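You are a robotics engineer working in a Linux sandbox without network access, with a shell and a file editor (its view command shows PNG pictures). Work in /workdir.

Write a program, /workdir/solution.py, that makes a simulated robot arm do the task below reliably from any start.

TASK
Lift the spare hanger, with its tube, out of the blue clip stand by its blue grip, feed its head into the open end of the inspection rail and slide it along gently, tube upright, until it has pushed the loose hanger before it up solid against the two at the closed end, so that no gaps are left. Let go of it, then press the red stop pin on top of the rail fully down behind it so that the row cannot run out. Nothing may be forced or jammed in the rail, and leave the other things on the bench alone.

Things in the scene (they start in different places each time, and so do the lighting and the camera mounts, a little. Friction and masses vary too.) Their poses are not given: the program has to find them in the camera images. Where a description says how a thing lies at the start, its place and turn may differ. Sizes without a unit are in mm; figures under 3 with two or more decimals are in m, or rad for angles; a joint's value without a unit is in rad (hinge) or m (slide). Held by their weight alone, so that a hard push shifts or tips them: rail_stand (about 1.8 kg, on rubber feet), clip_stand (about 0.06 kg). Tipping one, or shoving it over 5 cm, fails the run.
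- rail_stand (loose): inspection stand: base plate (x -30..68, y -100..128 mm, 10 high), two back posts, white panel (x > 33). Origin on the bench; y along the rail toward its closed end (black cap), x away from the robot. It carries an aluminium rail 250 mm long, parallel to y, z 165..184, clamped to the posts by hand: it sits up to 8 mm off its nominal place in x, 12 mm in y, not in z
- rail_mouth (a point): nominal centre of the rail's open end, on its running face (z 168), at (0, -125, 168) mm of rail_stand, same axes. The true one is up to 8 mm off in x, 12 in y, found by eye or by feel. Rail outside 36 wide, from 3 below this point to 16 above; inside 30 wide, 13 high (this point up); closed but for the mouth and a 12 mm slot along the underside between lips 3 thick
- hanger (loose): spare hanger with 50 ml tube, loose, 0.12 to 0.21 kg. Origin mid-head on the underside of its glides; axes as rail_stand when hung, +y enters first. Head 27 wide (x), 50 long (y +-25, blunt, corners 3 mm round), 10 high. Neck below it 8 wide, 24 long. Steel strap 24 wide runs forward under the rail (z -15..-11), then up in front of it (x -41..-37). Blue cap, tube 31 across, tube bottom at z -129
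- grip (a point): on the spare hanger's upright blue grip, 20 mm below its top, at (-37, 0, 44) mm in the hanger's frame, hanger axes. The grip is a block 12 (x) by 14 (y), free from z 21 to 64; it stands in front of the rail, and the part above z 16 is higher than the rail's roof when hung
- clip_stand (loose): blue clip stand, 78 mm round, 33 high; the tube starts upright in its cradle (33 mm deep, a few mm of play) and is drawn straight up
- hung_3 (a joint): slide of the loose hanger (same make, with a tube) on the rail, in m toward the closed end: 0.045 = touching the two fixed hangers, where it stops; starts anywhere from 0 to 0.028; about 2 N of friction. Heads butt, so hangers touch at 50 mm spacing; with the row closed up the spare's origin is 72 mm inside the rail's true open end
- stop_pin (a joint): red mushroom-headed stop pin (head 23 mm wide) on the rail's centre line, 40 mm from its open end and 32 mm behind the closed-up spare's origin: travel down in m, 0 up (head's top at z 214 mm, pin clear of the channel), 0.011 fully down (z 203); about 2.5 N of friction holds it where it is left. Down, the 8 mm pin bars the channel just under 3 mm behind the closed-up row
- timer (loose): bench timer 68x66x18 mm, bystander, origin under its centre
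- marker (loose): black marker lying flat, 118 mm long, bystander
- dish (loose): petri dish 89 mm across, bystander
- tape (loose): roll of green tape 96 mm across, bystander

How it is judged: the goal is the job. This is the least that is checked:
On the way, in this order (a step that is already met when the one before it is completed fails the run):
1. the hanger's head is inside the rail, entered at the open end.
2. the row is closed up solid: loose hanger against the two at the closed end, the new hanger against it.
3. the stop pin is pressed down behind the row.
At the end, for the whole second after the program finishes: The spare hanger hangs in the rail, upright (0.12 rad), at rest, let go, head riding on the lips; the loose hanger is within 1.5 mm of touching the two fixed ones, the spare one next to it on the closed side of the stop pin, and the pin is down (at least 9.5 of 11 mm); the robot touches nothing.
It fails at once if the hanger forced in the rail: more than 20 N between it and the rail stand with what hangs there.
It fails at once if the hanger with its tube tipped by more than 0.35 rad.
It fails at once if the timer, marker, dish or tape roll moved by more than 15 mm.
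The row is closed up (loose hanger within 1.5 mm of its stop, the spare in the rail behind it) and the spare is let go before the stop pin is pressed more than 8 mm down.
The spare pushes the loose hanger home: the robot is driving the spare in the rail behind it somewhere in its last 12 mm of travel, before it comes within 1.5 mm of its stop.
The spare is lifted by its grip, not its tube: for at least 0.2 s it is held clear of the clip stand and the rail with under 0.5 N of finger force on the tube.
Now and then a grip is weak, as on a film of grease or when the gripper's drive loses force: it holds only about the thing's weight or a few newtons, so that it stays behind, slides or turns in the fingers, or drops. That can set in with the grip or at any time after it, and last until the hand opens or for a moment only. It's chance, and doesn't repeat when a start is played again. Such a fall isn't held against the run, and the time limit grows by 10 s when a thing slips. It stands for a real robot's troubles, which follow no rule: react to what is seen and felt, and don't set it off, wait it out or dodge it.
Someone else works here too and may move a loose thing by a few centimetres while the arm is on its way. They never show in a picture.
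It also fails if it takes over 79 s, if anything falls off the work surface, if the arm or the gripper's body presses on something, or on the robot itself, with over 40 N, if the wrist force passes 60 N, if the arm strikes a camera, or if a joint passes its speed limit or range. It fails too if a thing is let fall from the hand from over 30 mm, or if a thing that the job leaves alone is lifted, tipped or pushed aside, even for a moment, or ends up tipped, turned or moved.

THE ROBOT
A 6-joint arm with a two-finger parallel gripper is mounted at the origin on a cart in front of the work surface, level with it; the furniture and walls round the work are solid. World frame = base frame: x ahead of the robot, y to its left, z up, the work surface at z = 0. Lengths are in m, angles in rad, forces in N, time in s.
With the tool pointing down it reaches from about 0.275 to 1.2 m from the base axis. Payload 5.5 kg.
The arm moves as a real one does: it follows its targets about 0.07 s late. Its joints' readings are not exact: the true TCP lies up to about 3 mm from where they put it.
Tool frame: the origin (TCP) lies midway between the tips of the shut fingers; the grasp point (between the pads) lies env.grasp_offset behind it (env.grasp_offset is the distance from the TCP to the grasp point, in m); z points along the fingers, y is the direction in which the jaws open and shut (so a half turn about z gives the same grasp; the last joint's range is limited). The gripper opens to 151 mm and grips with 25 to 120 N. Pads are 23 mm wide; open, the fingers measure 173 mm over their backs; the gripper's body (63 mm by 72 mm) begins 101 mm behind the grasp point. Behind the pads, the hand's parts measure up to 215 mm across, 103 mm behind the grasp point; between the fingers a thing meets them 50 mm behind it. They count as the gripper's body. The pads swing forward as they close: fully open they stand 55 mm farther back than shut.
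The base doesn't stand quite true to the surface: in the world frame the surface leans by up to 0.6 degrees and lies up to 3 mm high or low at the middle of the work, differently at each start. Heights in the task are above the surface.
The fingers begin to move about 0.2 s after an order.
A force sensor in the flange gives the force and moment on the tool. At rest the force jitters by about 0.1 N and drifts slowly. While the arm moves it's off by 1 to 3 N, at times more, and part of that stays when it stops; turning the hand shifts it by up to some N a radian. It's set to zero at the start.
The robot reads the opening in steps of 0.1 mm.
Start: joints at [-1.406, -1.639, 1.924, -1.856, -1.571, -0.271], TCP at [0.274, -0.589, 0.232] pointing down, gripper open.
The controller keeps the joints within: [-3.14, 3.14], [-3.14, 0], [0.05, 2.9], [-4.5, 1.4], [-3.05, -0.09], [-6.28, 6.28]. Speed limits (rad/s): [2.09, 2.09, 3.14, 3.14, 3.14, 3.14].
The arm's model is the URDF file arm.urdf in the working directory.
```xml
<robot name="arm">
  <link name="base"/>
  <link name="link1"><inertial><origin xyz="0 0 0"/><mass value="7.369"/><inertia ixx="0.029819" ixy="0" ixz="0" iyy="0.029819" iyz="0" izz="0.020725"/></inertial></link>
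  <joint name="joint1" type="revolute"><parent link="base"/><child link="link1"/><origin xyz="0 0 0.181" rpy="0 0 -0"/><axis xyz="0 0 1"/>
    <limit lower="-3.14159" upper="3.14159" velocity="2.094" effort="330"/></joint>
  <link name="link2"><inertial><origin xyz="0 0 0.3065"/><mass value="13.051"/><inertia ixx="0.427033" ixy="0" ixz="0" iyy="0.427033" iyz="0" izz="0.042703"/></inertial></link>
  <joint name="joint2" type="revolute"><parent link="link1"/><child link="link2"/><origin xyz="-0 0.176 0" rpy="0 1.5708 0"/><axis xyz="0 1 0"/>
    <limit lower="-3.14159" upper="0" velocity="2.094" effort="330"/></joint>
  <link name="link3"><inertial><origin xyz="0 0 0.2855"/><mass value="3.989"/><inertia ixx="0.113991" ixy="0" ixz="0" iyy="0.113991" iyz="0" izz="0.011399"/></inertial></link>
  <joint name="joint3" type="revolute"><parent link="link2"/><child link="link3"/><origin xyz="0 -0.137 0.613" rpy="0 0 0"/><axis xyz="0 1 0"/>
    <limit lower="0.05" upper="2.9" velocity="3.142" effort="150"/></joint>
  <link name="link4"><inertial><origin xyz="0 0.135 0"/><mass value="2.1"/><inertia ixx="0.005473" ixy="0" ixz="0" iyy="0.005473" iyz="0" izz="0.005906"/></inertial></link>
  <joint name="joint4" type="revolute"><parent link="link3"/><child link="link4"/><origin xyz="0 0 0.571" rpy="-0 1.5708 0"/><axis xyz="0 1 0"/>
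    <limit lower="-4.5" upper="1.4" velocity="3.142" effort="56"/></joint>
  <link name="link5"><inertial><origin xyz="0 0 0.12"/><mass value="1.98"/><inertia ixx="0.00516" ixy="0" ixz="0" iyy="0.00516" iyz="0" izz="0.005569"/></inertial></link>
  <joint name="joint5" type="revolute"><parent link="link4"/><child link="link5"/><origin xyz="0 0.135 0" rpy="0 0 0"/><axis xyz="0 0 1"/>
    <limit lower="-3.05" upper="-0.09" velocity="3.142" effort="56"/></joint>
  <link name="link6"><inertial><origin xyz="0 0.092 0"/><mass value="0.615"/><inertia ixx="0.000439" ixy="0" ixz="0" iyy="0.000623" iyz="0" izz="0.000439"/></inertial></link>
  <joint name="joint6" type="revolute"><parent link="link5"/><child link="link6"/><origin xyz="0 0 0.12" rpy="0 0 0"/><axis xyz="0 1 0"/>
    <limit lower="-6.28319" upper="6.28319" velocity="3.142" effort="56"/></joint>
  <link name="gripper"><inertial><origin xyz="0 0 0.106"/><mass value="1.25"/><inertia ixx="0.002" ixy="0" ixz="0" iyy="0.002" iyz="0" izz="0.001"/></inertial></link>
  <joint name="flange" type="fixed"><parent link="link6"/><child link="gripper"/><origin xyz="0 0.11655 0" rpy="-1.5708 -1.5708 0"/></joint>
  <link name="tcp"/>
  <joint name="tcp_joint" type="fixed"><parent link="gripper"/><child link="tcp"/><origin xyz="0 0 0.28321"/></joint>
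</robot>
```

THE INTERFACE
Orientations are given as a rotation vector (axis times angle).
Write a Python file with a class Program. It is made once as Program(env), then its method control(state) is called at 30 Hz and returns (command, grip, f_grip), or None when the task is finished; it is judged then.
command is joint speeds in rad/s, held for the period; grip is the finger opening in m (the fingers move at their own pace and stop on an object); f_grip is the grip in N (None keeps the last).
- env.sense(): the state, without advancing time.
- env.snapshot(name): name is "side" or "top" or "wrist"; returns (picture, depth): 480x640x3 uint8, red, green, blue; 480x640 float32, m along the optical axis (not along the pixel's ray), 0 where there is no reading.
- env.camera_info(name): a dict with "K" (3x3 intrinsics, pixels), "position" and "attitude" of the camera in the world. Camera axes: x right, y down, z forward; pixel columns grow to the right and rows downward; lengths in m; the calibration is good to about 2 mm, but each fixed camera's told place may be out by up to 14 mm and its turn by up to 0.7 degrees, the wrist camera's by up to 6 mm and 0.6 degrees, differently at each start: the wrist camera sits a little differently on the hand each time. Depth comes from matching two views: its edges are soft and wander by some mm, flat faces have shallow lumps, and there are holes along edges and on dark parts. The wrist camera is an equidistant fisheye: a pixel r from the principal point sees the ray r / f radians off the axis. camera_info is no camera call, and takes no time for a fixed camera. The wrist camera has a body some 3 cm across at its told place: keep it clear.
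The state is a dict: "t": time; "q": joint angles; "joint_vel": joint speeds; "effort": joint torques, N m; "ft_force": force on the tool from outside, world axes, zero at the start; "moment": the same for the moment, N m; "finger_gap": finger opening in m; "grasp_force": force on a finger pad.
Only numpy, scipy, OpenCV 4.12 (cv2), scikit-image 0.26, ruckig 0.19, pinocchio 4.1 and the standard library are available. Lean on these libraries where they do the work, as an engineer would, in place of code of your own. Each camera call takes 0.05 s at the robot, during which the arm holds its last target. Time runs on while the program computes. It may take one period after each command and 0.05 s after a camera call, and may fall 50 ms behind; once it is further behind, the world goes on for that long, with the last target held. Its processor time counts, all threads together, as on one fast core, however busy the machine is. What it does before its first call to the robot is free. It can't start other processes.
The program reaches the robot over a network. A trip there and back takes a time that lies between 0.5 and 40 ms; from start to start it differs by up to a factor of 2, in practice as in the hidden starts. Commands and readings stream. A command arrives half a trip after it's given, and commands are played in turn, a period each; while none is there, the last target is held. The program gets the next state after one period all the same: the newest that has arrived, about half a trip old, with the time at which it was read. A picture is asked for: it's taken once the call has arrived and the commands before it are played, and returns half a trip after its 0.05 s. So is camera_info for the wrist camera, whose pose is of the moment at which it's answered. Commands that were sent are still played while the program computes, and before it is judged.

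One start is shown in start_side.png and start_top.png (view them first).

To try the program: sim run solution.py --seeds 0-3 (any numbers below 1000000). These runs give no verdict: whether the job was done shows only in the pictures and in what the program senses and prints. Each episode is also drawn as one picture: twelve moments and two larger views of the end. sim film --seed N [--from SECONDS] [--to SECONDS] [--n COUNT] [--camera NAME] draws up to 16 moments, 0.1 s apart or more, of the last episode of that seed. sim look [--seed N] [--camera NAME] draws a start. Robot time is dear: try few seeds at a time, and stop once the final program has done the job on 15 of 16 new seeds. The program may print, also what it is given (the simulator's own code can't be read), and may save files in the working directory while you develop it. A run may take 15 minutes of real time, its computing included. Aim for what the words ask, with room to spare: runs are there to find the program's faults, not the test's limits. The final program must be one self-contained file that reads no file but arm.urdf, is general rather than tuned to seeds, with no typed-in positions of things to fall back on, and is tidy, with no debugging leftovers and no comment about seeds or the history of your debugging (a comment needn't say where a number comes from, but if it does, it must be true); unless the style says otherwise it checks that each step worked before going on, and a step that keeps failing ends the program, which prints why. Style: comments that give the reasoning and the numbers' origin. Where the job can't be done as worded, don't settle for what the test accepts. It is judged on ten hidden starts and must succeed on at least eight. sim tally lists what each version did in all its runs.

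View /workdir/start_side.png

View /workdir/start_top.png

```bash
cd /workdir; ls -la; sim --help; sim run --help; sim look --help; sim film --help; nproc; cat arm.urdf | head -5
```

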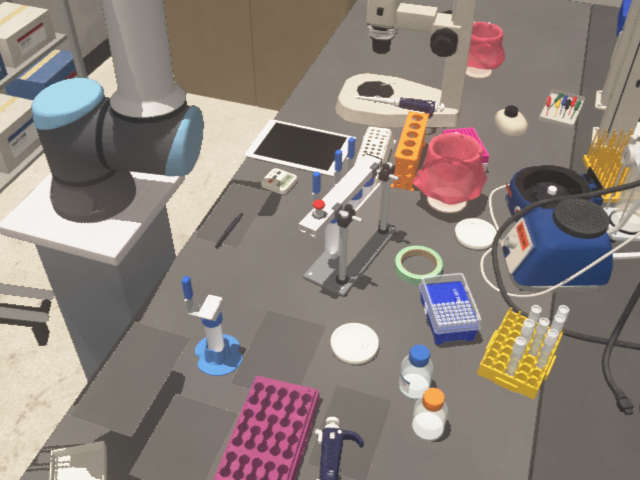

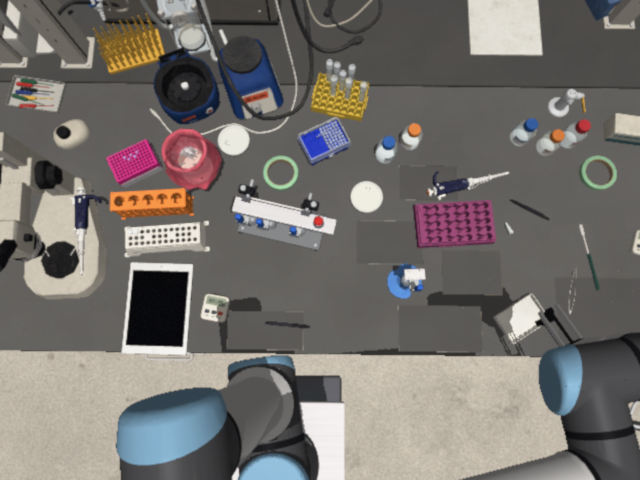

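```text
total 828
drwxr-xr-x  3 agent agent   4096 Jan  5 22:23 .
drwxr-xr-x 23 root  root    4096 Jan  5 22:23 ..
-rw-r--r--  1 agent agent   2863 Jan  1  1970 arm.urdf
drwxr-xr-x  2 agent agent   4096 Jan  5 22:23 pics
-rw-r--r--  1 agent agent 439291 Jan  1  1970 start_side.png
-rw-r--r--  1 agent agent 385463 Jan  1  1970 start_top.png
usage: sim [-h] {run,look,film,tally} ...

positional arguments:
  {run,look,film,tally}

options:
  -h, --help            show this help message and exit
usage: sim run [-h] [--seeds SEEDS] [--film] program

positional arguments:
  program

options:
  -h, --help     show this help message and exit
  --seeds SEEDS
  --film
usage: sim look [-h] [--seed SEED] [--camera CAMERA]

options:
  -h, --help       show this help message and exit
  --seed SEED
  --camera CAMERA
usage: sim film [-h] [--seed SEED] [--from START] [--to STOP] [--n N]
                [--camera CAMERA]

options:
  -h, --help       show this help message and exit
  --seed SEED
  --from START
  --to STOP
  --n N
  --camera CAMERA
4
<robot name="arm">
  <link name="base"/>
  <link name="link1"><inertial><origin xyz="0 0 0"/><mass value="7.369"/><inertia ixx="0.029819" ixy="0" ixz="0" iyy="0.029819" iyz="0" izz="0.020725"/></inertial></link>
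  <joint name="joint1" type="revolute"><parent link="base"/><child link="link1"/><origin xyz="0 0 0.181" rpy="0 0 -0"/><axis xyz="0 0 1"/>
    <limit lower="-3.14159" upper="3.14159" velocity="2.094" effort="330"/></joint>
```

```bash
cd /workdir; for s in 1 2 3 4 5 6; do sim look --seed $s --camera top; done; sim look --seed 1 --camera wrist; sim look --seed 1; ls pics; python3 -c "import matplotlib, cv2, pinocchio, ruckig; print('ok')"; pip list 2>/dev/null
```

```text
picture: /workdir/pics/look_1.png
picture: /workdir/pics/look_2.png
picture: /workdir/pics/look_3.png
picture: /workdir/pics/look_4.png
picture: /workdir/pics/look_5.png
picture: /workdir/pics/look_6.png
picture: /workdir/pics/look_7.png
picture: /workdir/pics/look_8.png
look_1.png
look_2.png
look_3.png
look_4.png
look_5.png
look_6.png
look_7.png
look_8.png
Traceback (most recent call last):
  File "<string>", line 1, in <module>
    import matplotlib, cv2, pinocchio, ruckig; print('ok')
    ^^^^^^^^^^^^^^^^^^^^^^^^^^^^^^^^^^^^^^^^^
ModuleNotFoundError: No module named 'matplotlib'
```

```bash
cd /workdir; python3 -c "
import cv2,numpy as np
im=[cv2.imread(f'pics/look_{i}.png') for i in range(1,9)]
print([i.shape for i in im])
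cv2.imwrite('m.png',np.vstack([np.hstack(im[0:3]),np.hstack(im[3:6])]))
"; python3 -c "import pinocchio, ruckig, scipy; print('ok')"
```

View /workdir/m.png

View /workdir/pics/look_7.png

```text
[(480, 640, 3), (480, 640, 3), (480, 640, 3), (480, 640, 3), (480, 640, 3), (480, 640, 3), (480, 640, 3), (480, 640, 3)]
ok
```

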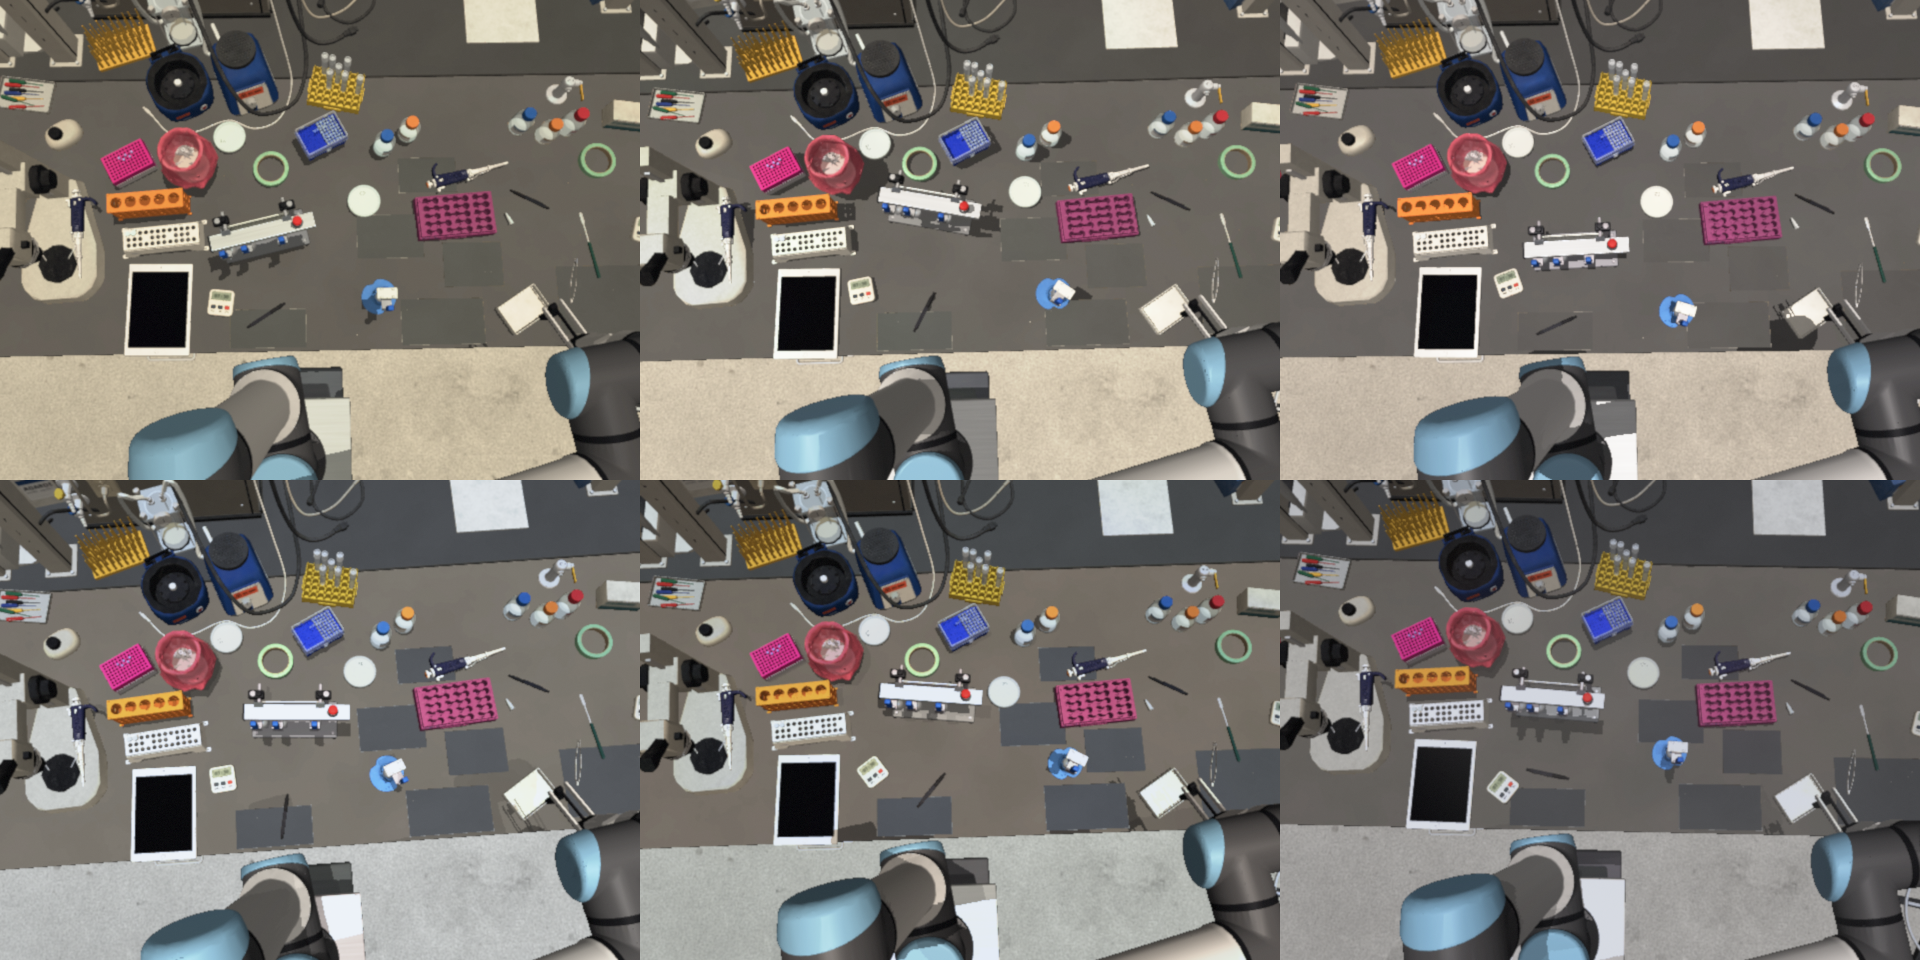

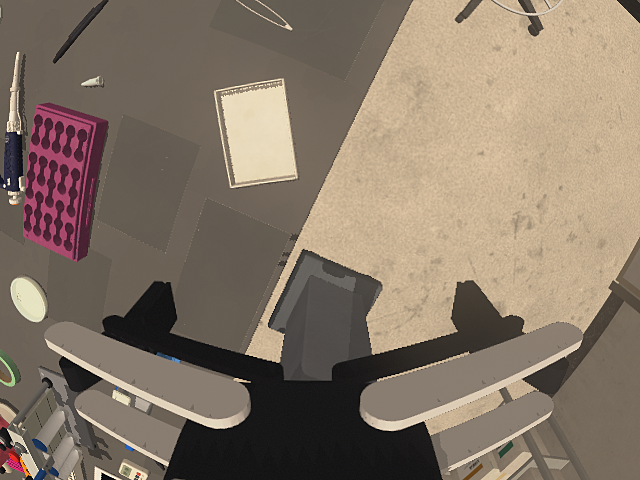

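```bash
cd /workdir; mkdir -p d; cat > p0.py <<'E'
import numpy as np, pickle, time, os
import pinocchio as pin
from scipy.spatial.transform import Rotation as Ro
np.set_printoptions(precision=4,suppress=True)
class Program:
    def __init__(s,env):
        s.env=env; s.k=0
        m=pin.buildModelFromUrdf('arm.urdf'); d=m.createData()
        st=env.sense(); print(st, env.grasp_offset, os.getcwd())
        pin.framesForwardKinematics(m,d,np.array(st['q'])); T=d.oMf[m.getFrameId('tcp')].homogeneous; print(T)
        o={}
        for n in ['side','top','wrist']:
            o[n]=(env.snapshot(n),env.camera_info(n)); print(n,o[n][1], env.sense()['t'])
        c=o['wrist'][1]
        print(T[:3,:3].T@(c['position']-T[:3,3]), T[:3,:3].T@Ro.from_rotvec(c['attitude']).as_matrix())
        pickle.dump(o,open('d/p0.pkl','wb'))
    def control(s,st):
        s.k+=1
        if s.k%3==0: print(round(st['t'],3),st['finger_gap'],st['grasp_force'],st['ft_force'])
        if s.k>70: return None
        return np.zeros(6),0.0,40
E
sim run p0.py --seeds 1
```

```text
seed 1: ran (3.82 s)
  peaks (forces smoothed over 0.04 s; joint_speed as a share of its limit): {'wrist_N': 0.22, 'joint_speed': 0.0}
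  printed:
    {'t': 0.0, 'q': array([-1.406 , -1.6387,  1.9242, -1.8563, -1.5708, -0.271 ]), 'joint_vel': array([-0.0006,  0.0005, -0.0019, -0.0002,  0.0033,  0.0019]), 'effort': array([  0.3591, -40.7242, -47.1488,  -4.5648,   0.0694,   0.0366]), 'ft_force': array([0., 0., 0.]), 'moment': array([0.0068, 0.0045, 0.0026]), 'grasp_force': 0.0, 'finger_gap': 0.15079199999999998} 0.018 /workdir
    [[ 0.4221 -0.9065 -0.      0.2744]
     [-0.9065 -0.4221  0.     -0.5893]
     [-0.      0.     -1.      0.232 ]
     [ 0.      0.      0.      1.    ]]
    side {'K': array([[689.2837,   0.    , 317.7244],
           [  0.    , 689.2837, 237.5711],
           [  0.    ,   0.    ,   1.    ]]), 'position': array([ 0.8838, -0.9975,  1.0366]), 'attitude': array([-2.3246, -0.3653,  0.181 ])} 0.0583
    top {'K': array([[530.3541,   0.    , 320.1164],
           [  0.    , 530.3541, 233.8966],
           [  0.    ,   0.    ,   1.    ]]), 'position': array([ 0.3338, -0.0713,  1.4101]), 'attitude': array([-2.1157,  2.156 , -0.1763])} 0.1083
    wrist {'K': array([[374.4093,   0.    , 322.8248],
           [  0.    , 374.4093, 238.4791],
           [  0.    ,   0.    ,   1.    ]]), 'position': array([ 0.3134, -0.6754,  0.4541]), 'attitude': array([ 0.6545, -2.948 , -0.5351])} 0.175
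    [ 0.0945  0.001  -0.2221] [[ 0.0007 -0.9364 -0.3509]
     [ 1.      0.0015 -0.0022]
     [ 0.0026 -0.3509  0.9364]]
    0.242 0.15079199999999998 0.0 [0.0045 0.1191 0.1108]
    0.342 0.15079199999999998 0.0 [ 0.172  -0.1367  0.2061]
    0.442 0.145539 0.0 [-0.1272 -0.0906  0.0154]
    0.542 0.133179 0.0 [0.0662 0.3004 0.0426]
    0.642 0.11731699999999999 0.0 [-0.054   0.1837  0.219 ]
    0.742 0.098262 0.0 [-0.0138 -0.0859  0.2766]
    0.842 0.079207 0.0 [0.1177 0.0262 0.0334]
    0.942 0.063139 0.0 [-0.0133  0.2596 -0.0466]
    1.042 0.047174 0.0 [-0.1361 -0.0813 -0.095 ]
    1.142 0.031209 0.0 [-0.2375  0.0383 -0.17  ]
    1.242 0.015141 0.0 [0.0162 0.0774 0.1038]
    1.342 0.000618 0.0 [-0.0555  0.0631  0.2662]
    1.442 0.0 0.0 [-0.116   0.125   0.2211]
    1.542 0.0 0.0 [0.0664 0.1879 0.1231]
    1.642 0.0 0.0 [0.0617 0.2561 0.0744]
    1.742 0.0 0.0 [-0.1273 -0.0252  0.1983]
    1.842 0.0 0.0 [-0.0304  0.1593  0.15  ]
    1.942 0.0 0.0 [0.0955 0.0666 0.1792]
    2.042 -0.0 0.0 [-0.0686  0.2283  0.1661]
    2.142 -0.0 0.0 [-0.0709  0.4041  0.3043]
    2.242 0.0 0.0 [0.0051 0.0074 0.3356]
    2.342 0.0 0.0 [-0.3176  0.145   0.1249]
    2.442 0.0 0.0 [-0.228   0.383   0.1405]
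seed 1 drawn, picture: /workdir/pics/film_1_1.png
1 run
```

```bash
cd /workdir; cat > a0.py <<'E'
import numpy as np, pickle, cv2
from scipy.spatial.transform import Rotation as Ro
o=pickle.load(open('d/p0.pkl','rb'))
out=[]
for n in o:
    (im,d),c=o[n];K=c['K']
    v,u=np.mgrid[:480,:640];x=(u-K[0,2])/K[0,0];y=(v-K[1,2])/K[1,1]
    if n=='wrist':
        r=np.hypot(x,y);s=np.tan(r)/r;x=x*s;y=y*s
    P=np.stack([x*d,y*d,d],-1)@Ro.from_rotvec(c['attitude']).as_matrix().T+c['position']
    h=cv2.applyColorMap(np.clip((P[...,2]+.02)/(.27 if n!='wrist' else .45)*255,0,255).astype('u1'),cv2.COLORMAP_TURBO);h[d==0]=0
    a=im[...,::-1]
    if n=='top':
        print(P[222,297],P[294,388],P[306,385],P[235,240]); a,h=[cv2.resize(k[170:350,190:430],(640,480),interpolation=0) for k in (a,h)]
    if n=='side': a,h=[cv2.resize(k[140:380,130:450],(640,480),interpolation=0) for k in (a,h)]
    out.append(np.vstack([a,h]))
cv2.imwrite('m.png',np.hstack(out))
E
python3 a0.py
```

View /workdir/m.png

```text
[ 0.56381705 -0.02047283  0.19730914] [ 0.39638056 -0.23362292  0.13358564] [ 0.36825204 -0.2262526   0.12600868] [0.53808893 0.11415693 0.18278916]
```

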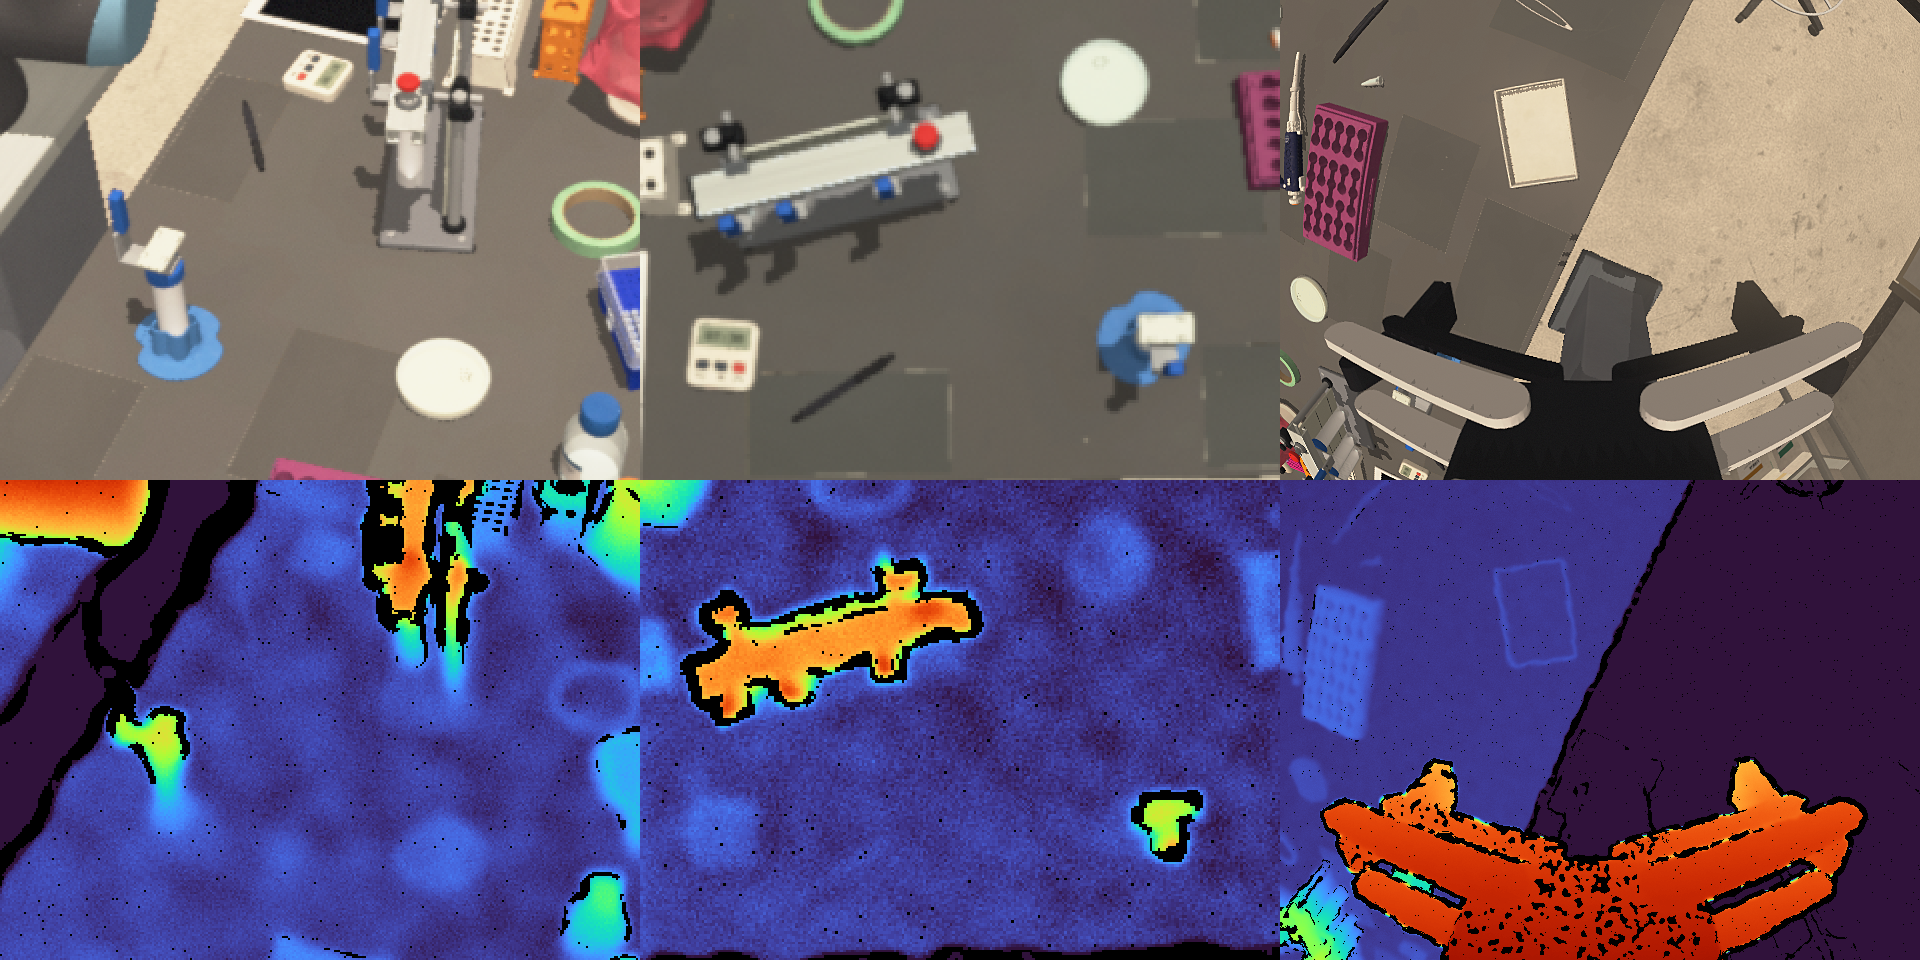

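```bash
cd /workdir; cat > p1.py <<'E'
import numpy as np, pickle, time, os, cv2
import pinocchio as pin
from scipy.spatial.transform import Rotation as Ro
np.set_printoptions(precision=4,suppress=True)
DT=1/30
def pose(p,R):
    T=np.eye(4);T[:3,:3]=R;T[:3,3]=p;return T
def Rz(a): return Ro.from_rotvec([0,0,a]).as_matrix()
DOWN=np.array([[0,1,0],[1,0,0],[0,0,-1.]])
def coarse(im,d,c):
    K=c['K'];v,u=np.mgrid[:480,:640];R=Ro.from_rotvec(c['attitude']).as_matrix();o=c['position']
    ray=np.stack([(u-K[0,2])/K[0,0],(v-K[1,2])/K[1,1],np.ones_like(d)],-1)@R.T
    P=ray*d[...,None]+o
    m=(d>0)&(abs(P[...,2])<.04)&(P[...,0]>.3)&(P[...,0]<.8)&(abs(P[...,1])<.4)
    z0=np.median(P[m][:,2]);h=np.where(d>0,P[...,2]-z0,-1)
    hsv=cv2.cvtColor(im,cv2.COLOR_RGB2HSV);H,S,V=hsv.transpose(2,0,1)
    def at(m,z): r=ray[m];return (o+r*((z+z0-o[2])/r[:,2:]))[:,:2]
    red=((H<8)|(H>172))&(S>140)&(h>.17)&(h<.24)
    n,l=cv2.connectedComponents(red.astype('u1'));best=None
    roof=at((h>.165)&(h<.21)&(S<60)&(V>120),.184)
    for i in range(1,n):
        if (l==i).sum()<20: continue
        p=at(l==i,.211).mean(0)
        for a in np.arange(-1,1,.02):
            q=(roof-p)@Rz(a)[:2,:2];s=((abs(q[:,0])<.018)&(q[:,1]>-.04)&(q[:,1]<.21)).sum()
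            if best is None or s>best[0]:best=(s,p,a)
    blue=(H>98)&(H<118)&(S>110)&(V>60)
    B=at(blue&(h<.06),.005)
    n,l=cv2.connectedComponents(((h>.10)&(h<.2)).astype('u1'));b2=None
    for i in range(1,n):
        m=l==i
        if not 60<m.sum()<800: continue
        p=at(m,.14).mean(0);s=(np.linalg.norm(B-p,axis=1)<.05).sum();print(p,s,m.sum())
        if b2 is None or s>b2[0]:b2=(s,p)
    return best,b2
class Program:
    def __init__(s,env):
        s.env=env; s.m=pin.buildModelFromUrdf('arm.urdf'); s.d=s.m.createData(); s.f=s.m.getFrameId('tcp')
        s.st=env.sense(); s.q=np.array(s.st['q']); s.g=.06; s.log=[]; s.gen=s.run()
    def fk(s,q):
        pin.framesForwardKinematics(s.m,s.d,q); return s.d.oMf[s.f].homogeneous.copy()
    def step(s,T):
        q=s.q.copy()
        for _ in range(3):
            C=s.fk(q);e=np.r_[T[:3,3]-C[:3,3],pin.log3(T[:3,:3]@C[:3,:3].T)]
            q+=np.linalg.solve(pin.computeFrameJacobian(s.m,s.d,q,s.f,pin.LOCAL_WORLD_ALIGNED),e)
        v=(q-s.q)/DT; s.q=q; return v
    def move(s,T):
        A=s.fk(s.q);dp=T[:3,3]-A[:3,3];w=pin.log3(T[:3,:3]@A[:3,:3].T)
        n=int(max(.8,np.linalg.norm(dp)/.2,np.linalg.norm(w)/1.)/DT)
        for i in range(1,n+1):
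            u=i/n;u=u**3*(10-15*u+6*u*u)
            yield s.step(pose(A[:3,3]+u*dp,pin.exp3(u*w)@A[:3,:3]))
        for i in range(10): yield np.zeros(6)
    def snap(s,n):
        im,d=s.env.snapshot(n);c=s.env.camera_info(n);st=s.env.sense();T=s.fk(np.array(st['q']))
        s.log.append(dict(n=n,im=im,d=d,c=c,T=T,st=st))
        if n=='wrist':
            X=np.linalg.inv(T)@pose(c['position'],Ro.from_rotvec(c['attitude']).as_matrix())
            print(round(st['t'],2),X[:3,3]*1e3,pin.log3(X[:3,:3]),(T-s.fk(s.q))[:3,3]*1e3,st['ft_force'],st['moment'])
        return im,d,c
    def run(s):
        s.snap('side')
        (_,p,a),(_,h)=coarse(*s.snap('top'));print(p,a,h)
        s.snap('wrist')
        for yaw,off,z in [(-2.4,0,.25),(-1.57,0,.25),(0,0,.25),(0,-.03,.215)]:
            yield from s.move(pose([h[0]+off,h[1],z],Rz(yaw)@DOWN)); s.snap('wrist')
        yield from s.move(pose([h[0],h[1],.27],DOWN))
        s.g=.012
        for off,z in [((-.037,-.09),.26),((-.037,-.09),.195),((-.037,-.09),.26),((0,0),.26)]:
            yield from s.move(pose([*(p+Rz(a)[:2,:2]@off),z],Rz(a)@DOWN)); s.snap('wrist')
        pickle.dump(s.log,open('d/p1_%d.pkl'%(p[0]*1e4),'wb'))
    def control(s,st):
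        s.st=st
        v=next(s.gen,None)
        return None if v is None else (v,s.g,40)
E
sim run p1.py --seeds 2,4,6; ls d
```

```text
seed 2: ran (13.99 s, 0.06 s of it while the program computed)
  peaks (forces smoothed over 0.04 s; joint_speed as a share of its limit): {'wrist_N': 2.01, 'joint_speed': 0.61}
  printed:
    [1.2236 0.4724] 0 700
    [1.1521 0.7509] 0 771
    [0.6858 0.5837] 0 98
    [0.523  0.5907] 0 62
    [ 0.4167 -0.3196] 442 263
    [ 0.1091 -0.0525] 0 101
    [ 0.6245 -0.0892] -0.1999999999999993 [ 0.4167 -0.3196]
    0.23 [  94.5381    0.9629 -222.1215] [-0.2794 -0.2832  1.5513] [-0.0002 -0.      0.0012] [-0.1754  0.0246 -0.0776] [-0.0028  0.0047  0.0048]
    2.12 [  94.537     0.9616 -222.1206] [-0.2794 -0.2832  1.5513] [ 0.001  -0.0001  0.0018] [-0.3384 -0.2237 -0.2528] [ 0.0099 -0.0099  0.0066]
    3.33 [  94.5385    0.9597 -222.1193] [-0.2794 -0.2832  1.5513] [-0.0011 -0.0031  0.0024] [-0.1607  0.9637 -0.2541] [ 0.0135 -0.0058 -0.0049]
    5.29 [  94.5384    0.9613 -222.1193] [-0.2794 -0.2832  1.5513] [-0.0005 -0.002   0.0014] [-2.067   1.4419  0.115 ] [-0.0136 -0.0185  0.0184]
    6.49 [  94.5368    0.9607 -222.1187] [-0.2794 -0.2832  1.5513] [ 0.0005 -0.0016  0.0023] [-1.8584  1.7695  0.3607] [-0.0152 -0.0149  0.0277]
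    9.09 [  94.5382    0.9612 -222.1212] [-0.2794 -0.2832  1.5513] [ 0.0011  0.0006 -0.0009] [-2.111   1.2039 -0.2695] [-0.0123 -0.0155  0.012 ]
    10.29 [  94.5365    0.9615 -222.1214] [-0.2794 -0.2832  1.5513] [ 0.0006 -0.0007 -0.001 ] [-2.1125  1.6521 -0.6084] [-0.0086 -0.0175  0.0101]
    11.49 [  94.5371    0.9616 -222.1215] [-0.2794 -0.2832  1.5513] [-0.0006 -0.0006  0.0003] [-2.1334  1.927  -0.0807] [-0.0171 -0.0156  0.0157]
    12.69 [  94.5374    0.962  -222.1204] [-0.2794 -0.2832  1.5513] [0.0002 0.0015 0.0003] [-1.9233  1.2729  0.0051] [-0.0106 -0.0177  0.0137]
seed 4: ran (13.97 s, 0.05 s of it while the program computed)
  peaks (forces smoothed over 0.04 s; joint_speed as a share of its limit): {'wrist_N': 1.86, 'joint_speed': 0.61}
  printed:
    [0.684  0.5642] 1 79
    [0.5124 0.5922] 0 66
    [ 0.4291 -0.2557] 546 255
    [ 0.0823 -0.0485] 0 205
    [ 0.575 -0.115] -0.07999999999999918 [ 0.4291 -0.2557]
    0.22 [  94.5477    0.9625 -222.1149] [-0.2794 -0.2832  1.5513] [-0.0015 -0.0005  0.0002] [0.0031 0.0743 0.2427] [ 0.0067 -0.0002  0.001 ]
    2.44 [  94.5461    0.9625 -222.1126] [-0.2794 -0.2832  1.5513] [ 0.0008 -0.0012  0.0019] [ 0.8773 -0.769   0.0021] [-0.0177 -0.0241  0.0067]
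    3.63 [  94.548     0.9603 -222.1123] [-0.2794 -0.2832  1.5513] [-0.0016 -0.0036  0.002 ] [ 3.9178 -1.5859  0.2134] [-0.0386 -0.1183  0.0345]
    5.59 [  94.5477    0.9623 -222.1115] [-0.2794 -0.2832  1.5513] [ 0.0001 -0.0021  0.0017] [6.0838 2.4184 0.053 ] [ 0.0693 -0.1764  0.0616]
    6.78 [  94.548     0.9618 -222.1111] [-0.2794 -0.2832  1.5513] [ 0.0001 -0.0022  0.0017] [5.8224 2.0119 0.6929] [ 0.0606 -0.1863  0.0741]
    9.1 [  94.5468    0.9621 -222.1105] [-0.2794 -0.2832  1.5513] [0.003  0.0013 0.0013] [5.7282 1.8932 0.15  ] [ 0.0582 -0.1707  0.0745]
    10.29 [  94.5485    0.9614 -222.1101] [-0.2794 -0.2832  1.5513] [ 0.002  -0.0033  0.0027] [5.6392 2.5049 0.4957] [ 0.0713 -0.1817  0.0715]
    11.48 [  94.5475    0.9617 -222.1128] [-0.2794 -0.2832  1.5513] [ 0.0003 -0.0014  0.0013] [ 5.9765  2.5638 -0.156 ] [ 0.0718 -0.183   0.0697]
    12.68 [  94.5482    0.9614 -222.1082] [-0.2794 -0.2832  1.5513] [ 0.003  -0.0001  0.0053] [6.1967 2.1439 0.2036] [ 0.0558 -0.1915  0.0702]
seed 6: ran (14.0 s, 0.05 s of it while the program computed)
  peaks (forces smoothed over 0.04 s; joint_speed as a share of its limit): {'wrist_N': 2.48, 'joint_speed': 0.61}
  printed:
    [1.1233 0.758 ] 0 597
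    [1.1814 0.5072] 0 107
    [0.6634 0.1125] 0 89
    [0.5234 0.5924] 0 61
    [ 0.4758 -0.2849] 465 211
    [ 0.0373 -0.0752] 0 184
    [ 0.5842 -0.0589] -0.059999999999999165 [ 0.4758 -0.2849]
    0.22 [  94.5462    0.9649 -222.1136] [-0.2794 -0.2832  1.5513] [ 0.0005  0.002  -0.001 ] [ 0.1469 -0.0519  0.2622] [ 0.0053 -0.0085 -0.0048]
    2.42 [  94.5444    0.9665 -222.1118] [-0.2794 -0.2832  1.5513] [0.0027 0.0023 0.0002] [-1.721  -0.0927 -0.2973] [ 0.0068  0.0451 -0.0067]
    3.61 [  94.5451    0.9647 -222.1149] [-0.2794 -0.2832  1.5513] [ 0.0004  0.001  -0.0028] [-3.865  -1.2552 -0.2506] [-0.0311  0.1079 -0.0824]
    5.57 [  94.5459    0.966  -222.1113] [-0.2794 -0.2832  1.5513] [ 0.0005  0.0011 -0.0007] [-4.9152 -6.3118 -0.2017] [-0.1884  0.1389 -0.2824]
    6.77 [  94.5452    0.9656 -222.1115] [-0.2794 -0.2832  1.5513] [ 0.0003  0.0011 -0.0006] [-4.6555 -5.7859 -0.2122] [-0.1738  0.1352 -0.2723]
    9.1 [  94.5493    0.9638 -222.112 ] [-0.2794 -0.2832  1.5513] [ 0.0034  0.0033 -0.0016] [-4.5502 -5.9346  0.3971] [-0.1912  0.1182 -0.2626]
    10.3 [  94.546     0.9651 -222.1115] [-0.2794 -0.2832  1.5513] [ 0.0012  0.0007 -0.0015] [-4.7594 -5.1436  0.4391] [-0.1593  0.1359 -0.2457]
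    11.5 [  94.5457    0.966  -222.1107] [-0.2794 -0.2832  1.5513] [-0.0001  0.0004  0.0014] [-4.4543 -6.0051 -0.4887] [-0.1776  0.1268 -0.2626]
    12.7 [  94.5451    0.9647 -222.1128] [-0.2794 -0.2832  1.5513] [ 0.0017  0.0049 -0.0022] [-4.7805 -6.4348  0.6766] [-0.2155  0.1138 -0.2768]
seed 2 drawn, picture: /workdir/pics/film_4_2.png
seed 4 drawn, picture: /workdir/pics/film_4_4.png
seed 6 drawn, picture: /workdir/pics/film_4_6.png
3 run
p0.pkl
p1_5749.pkl
p1_5841.pkl
p1_6244.pkl
```

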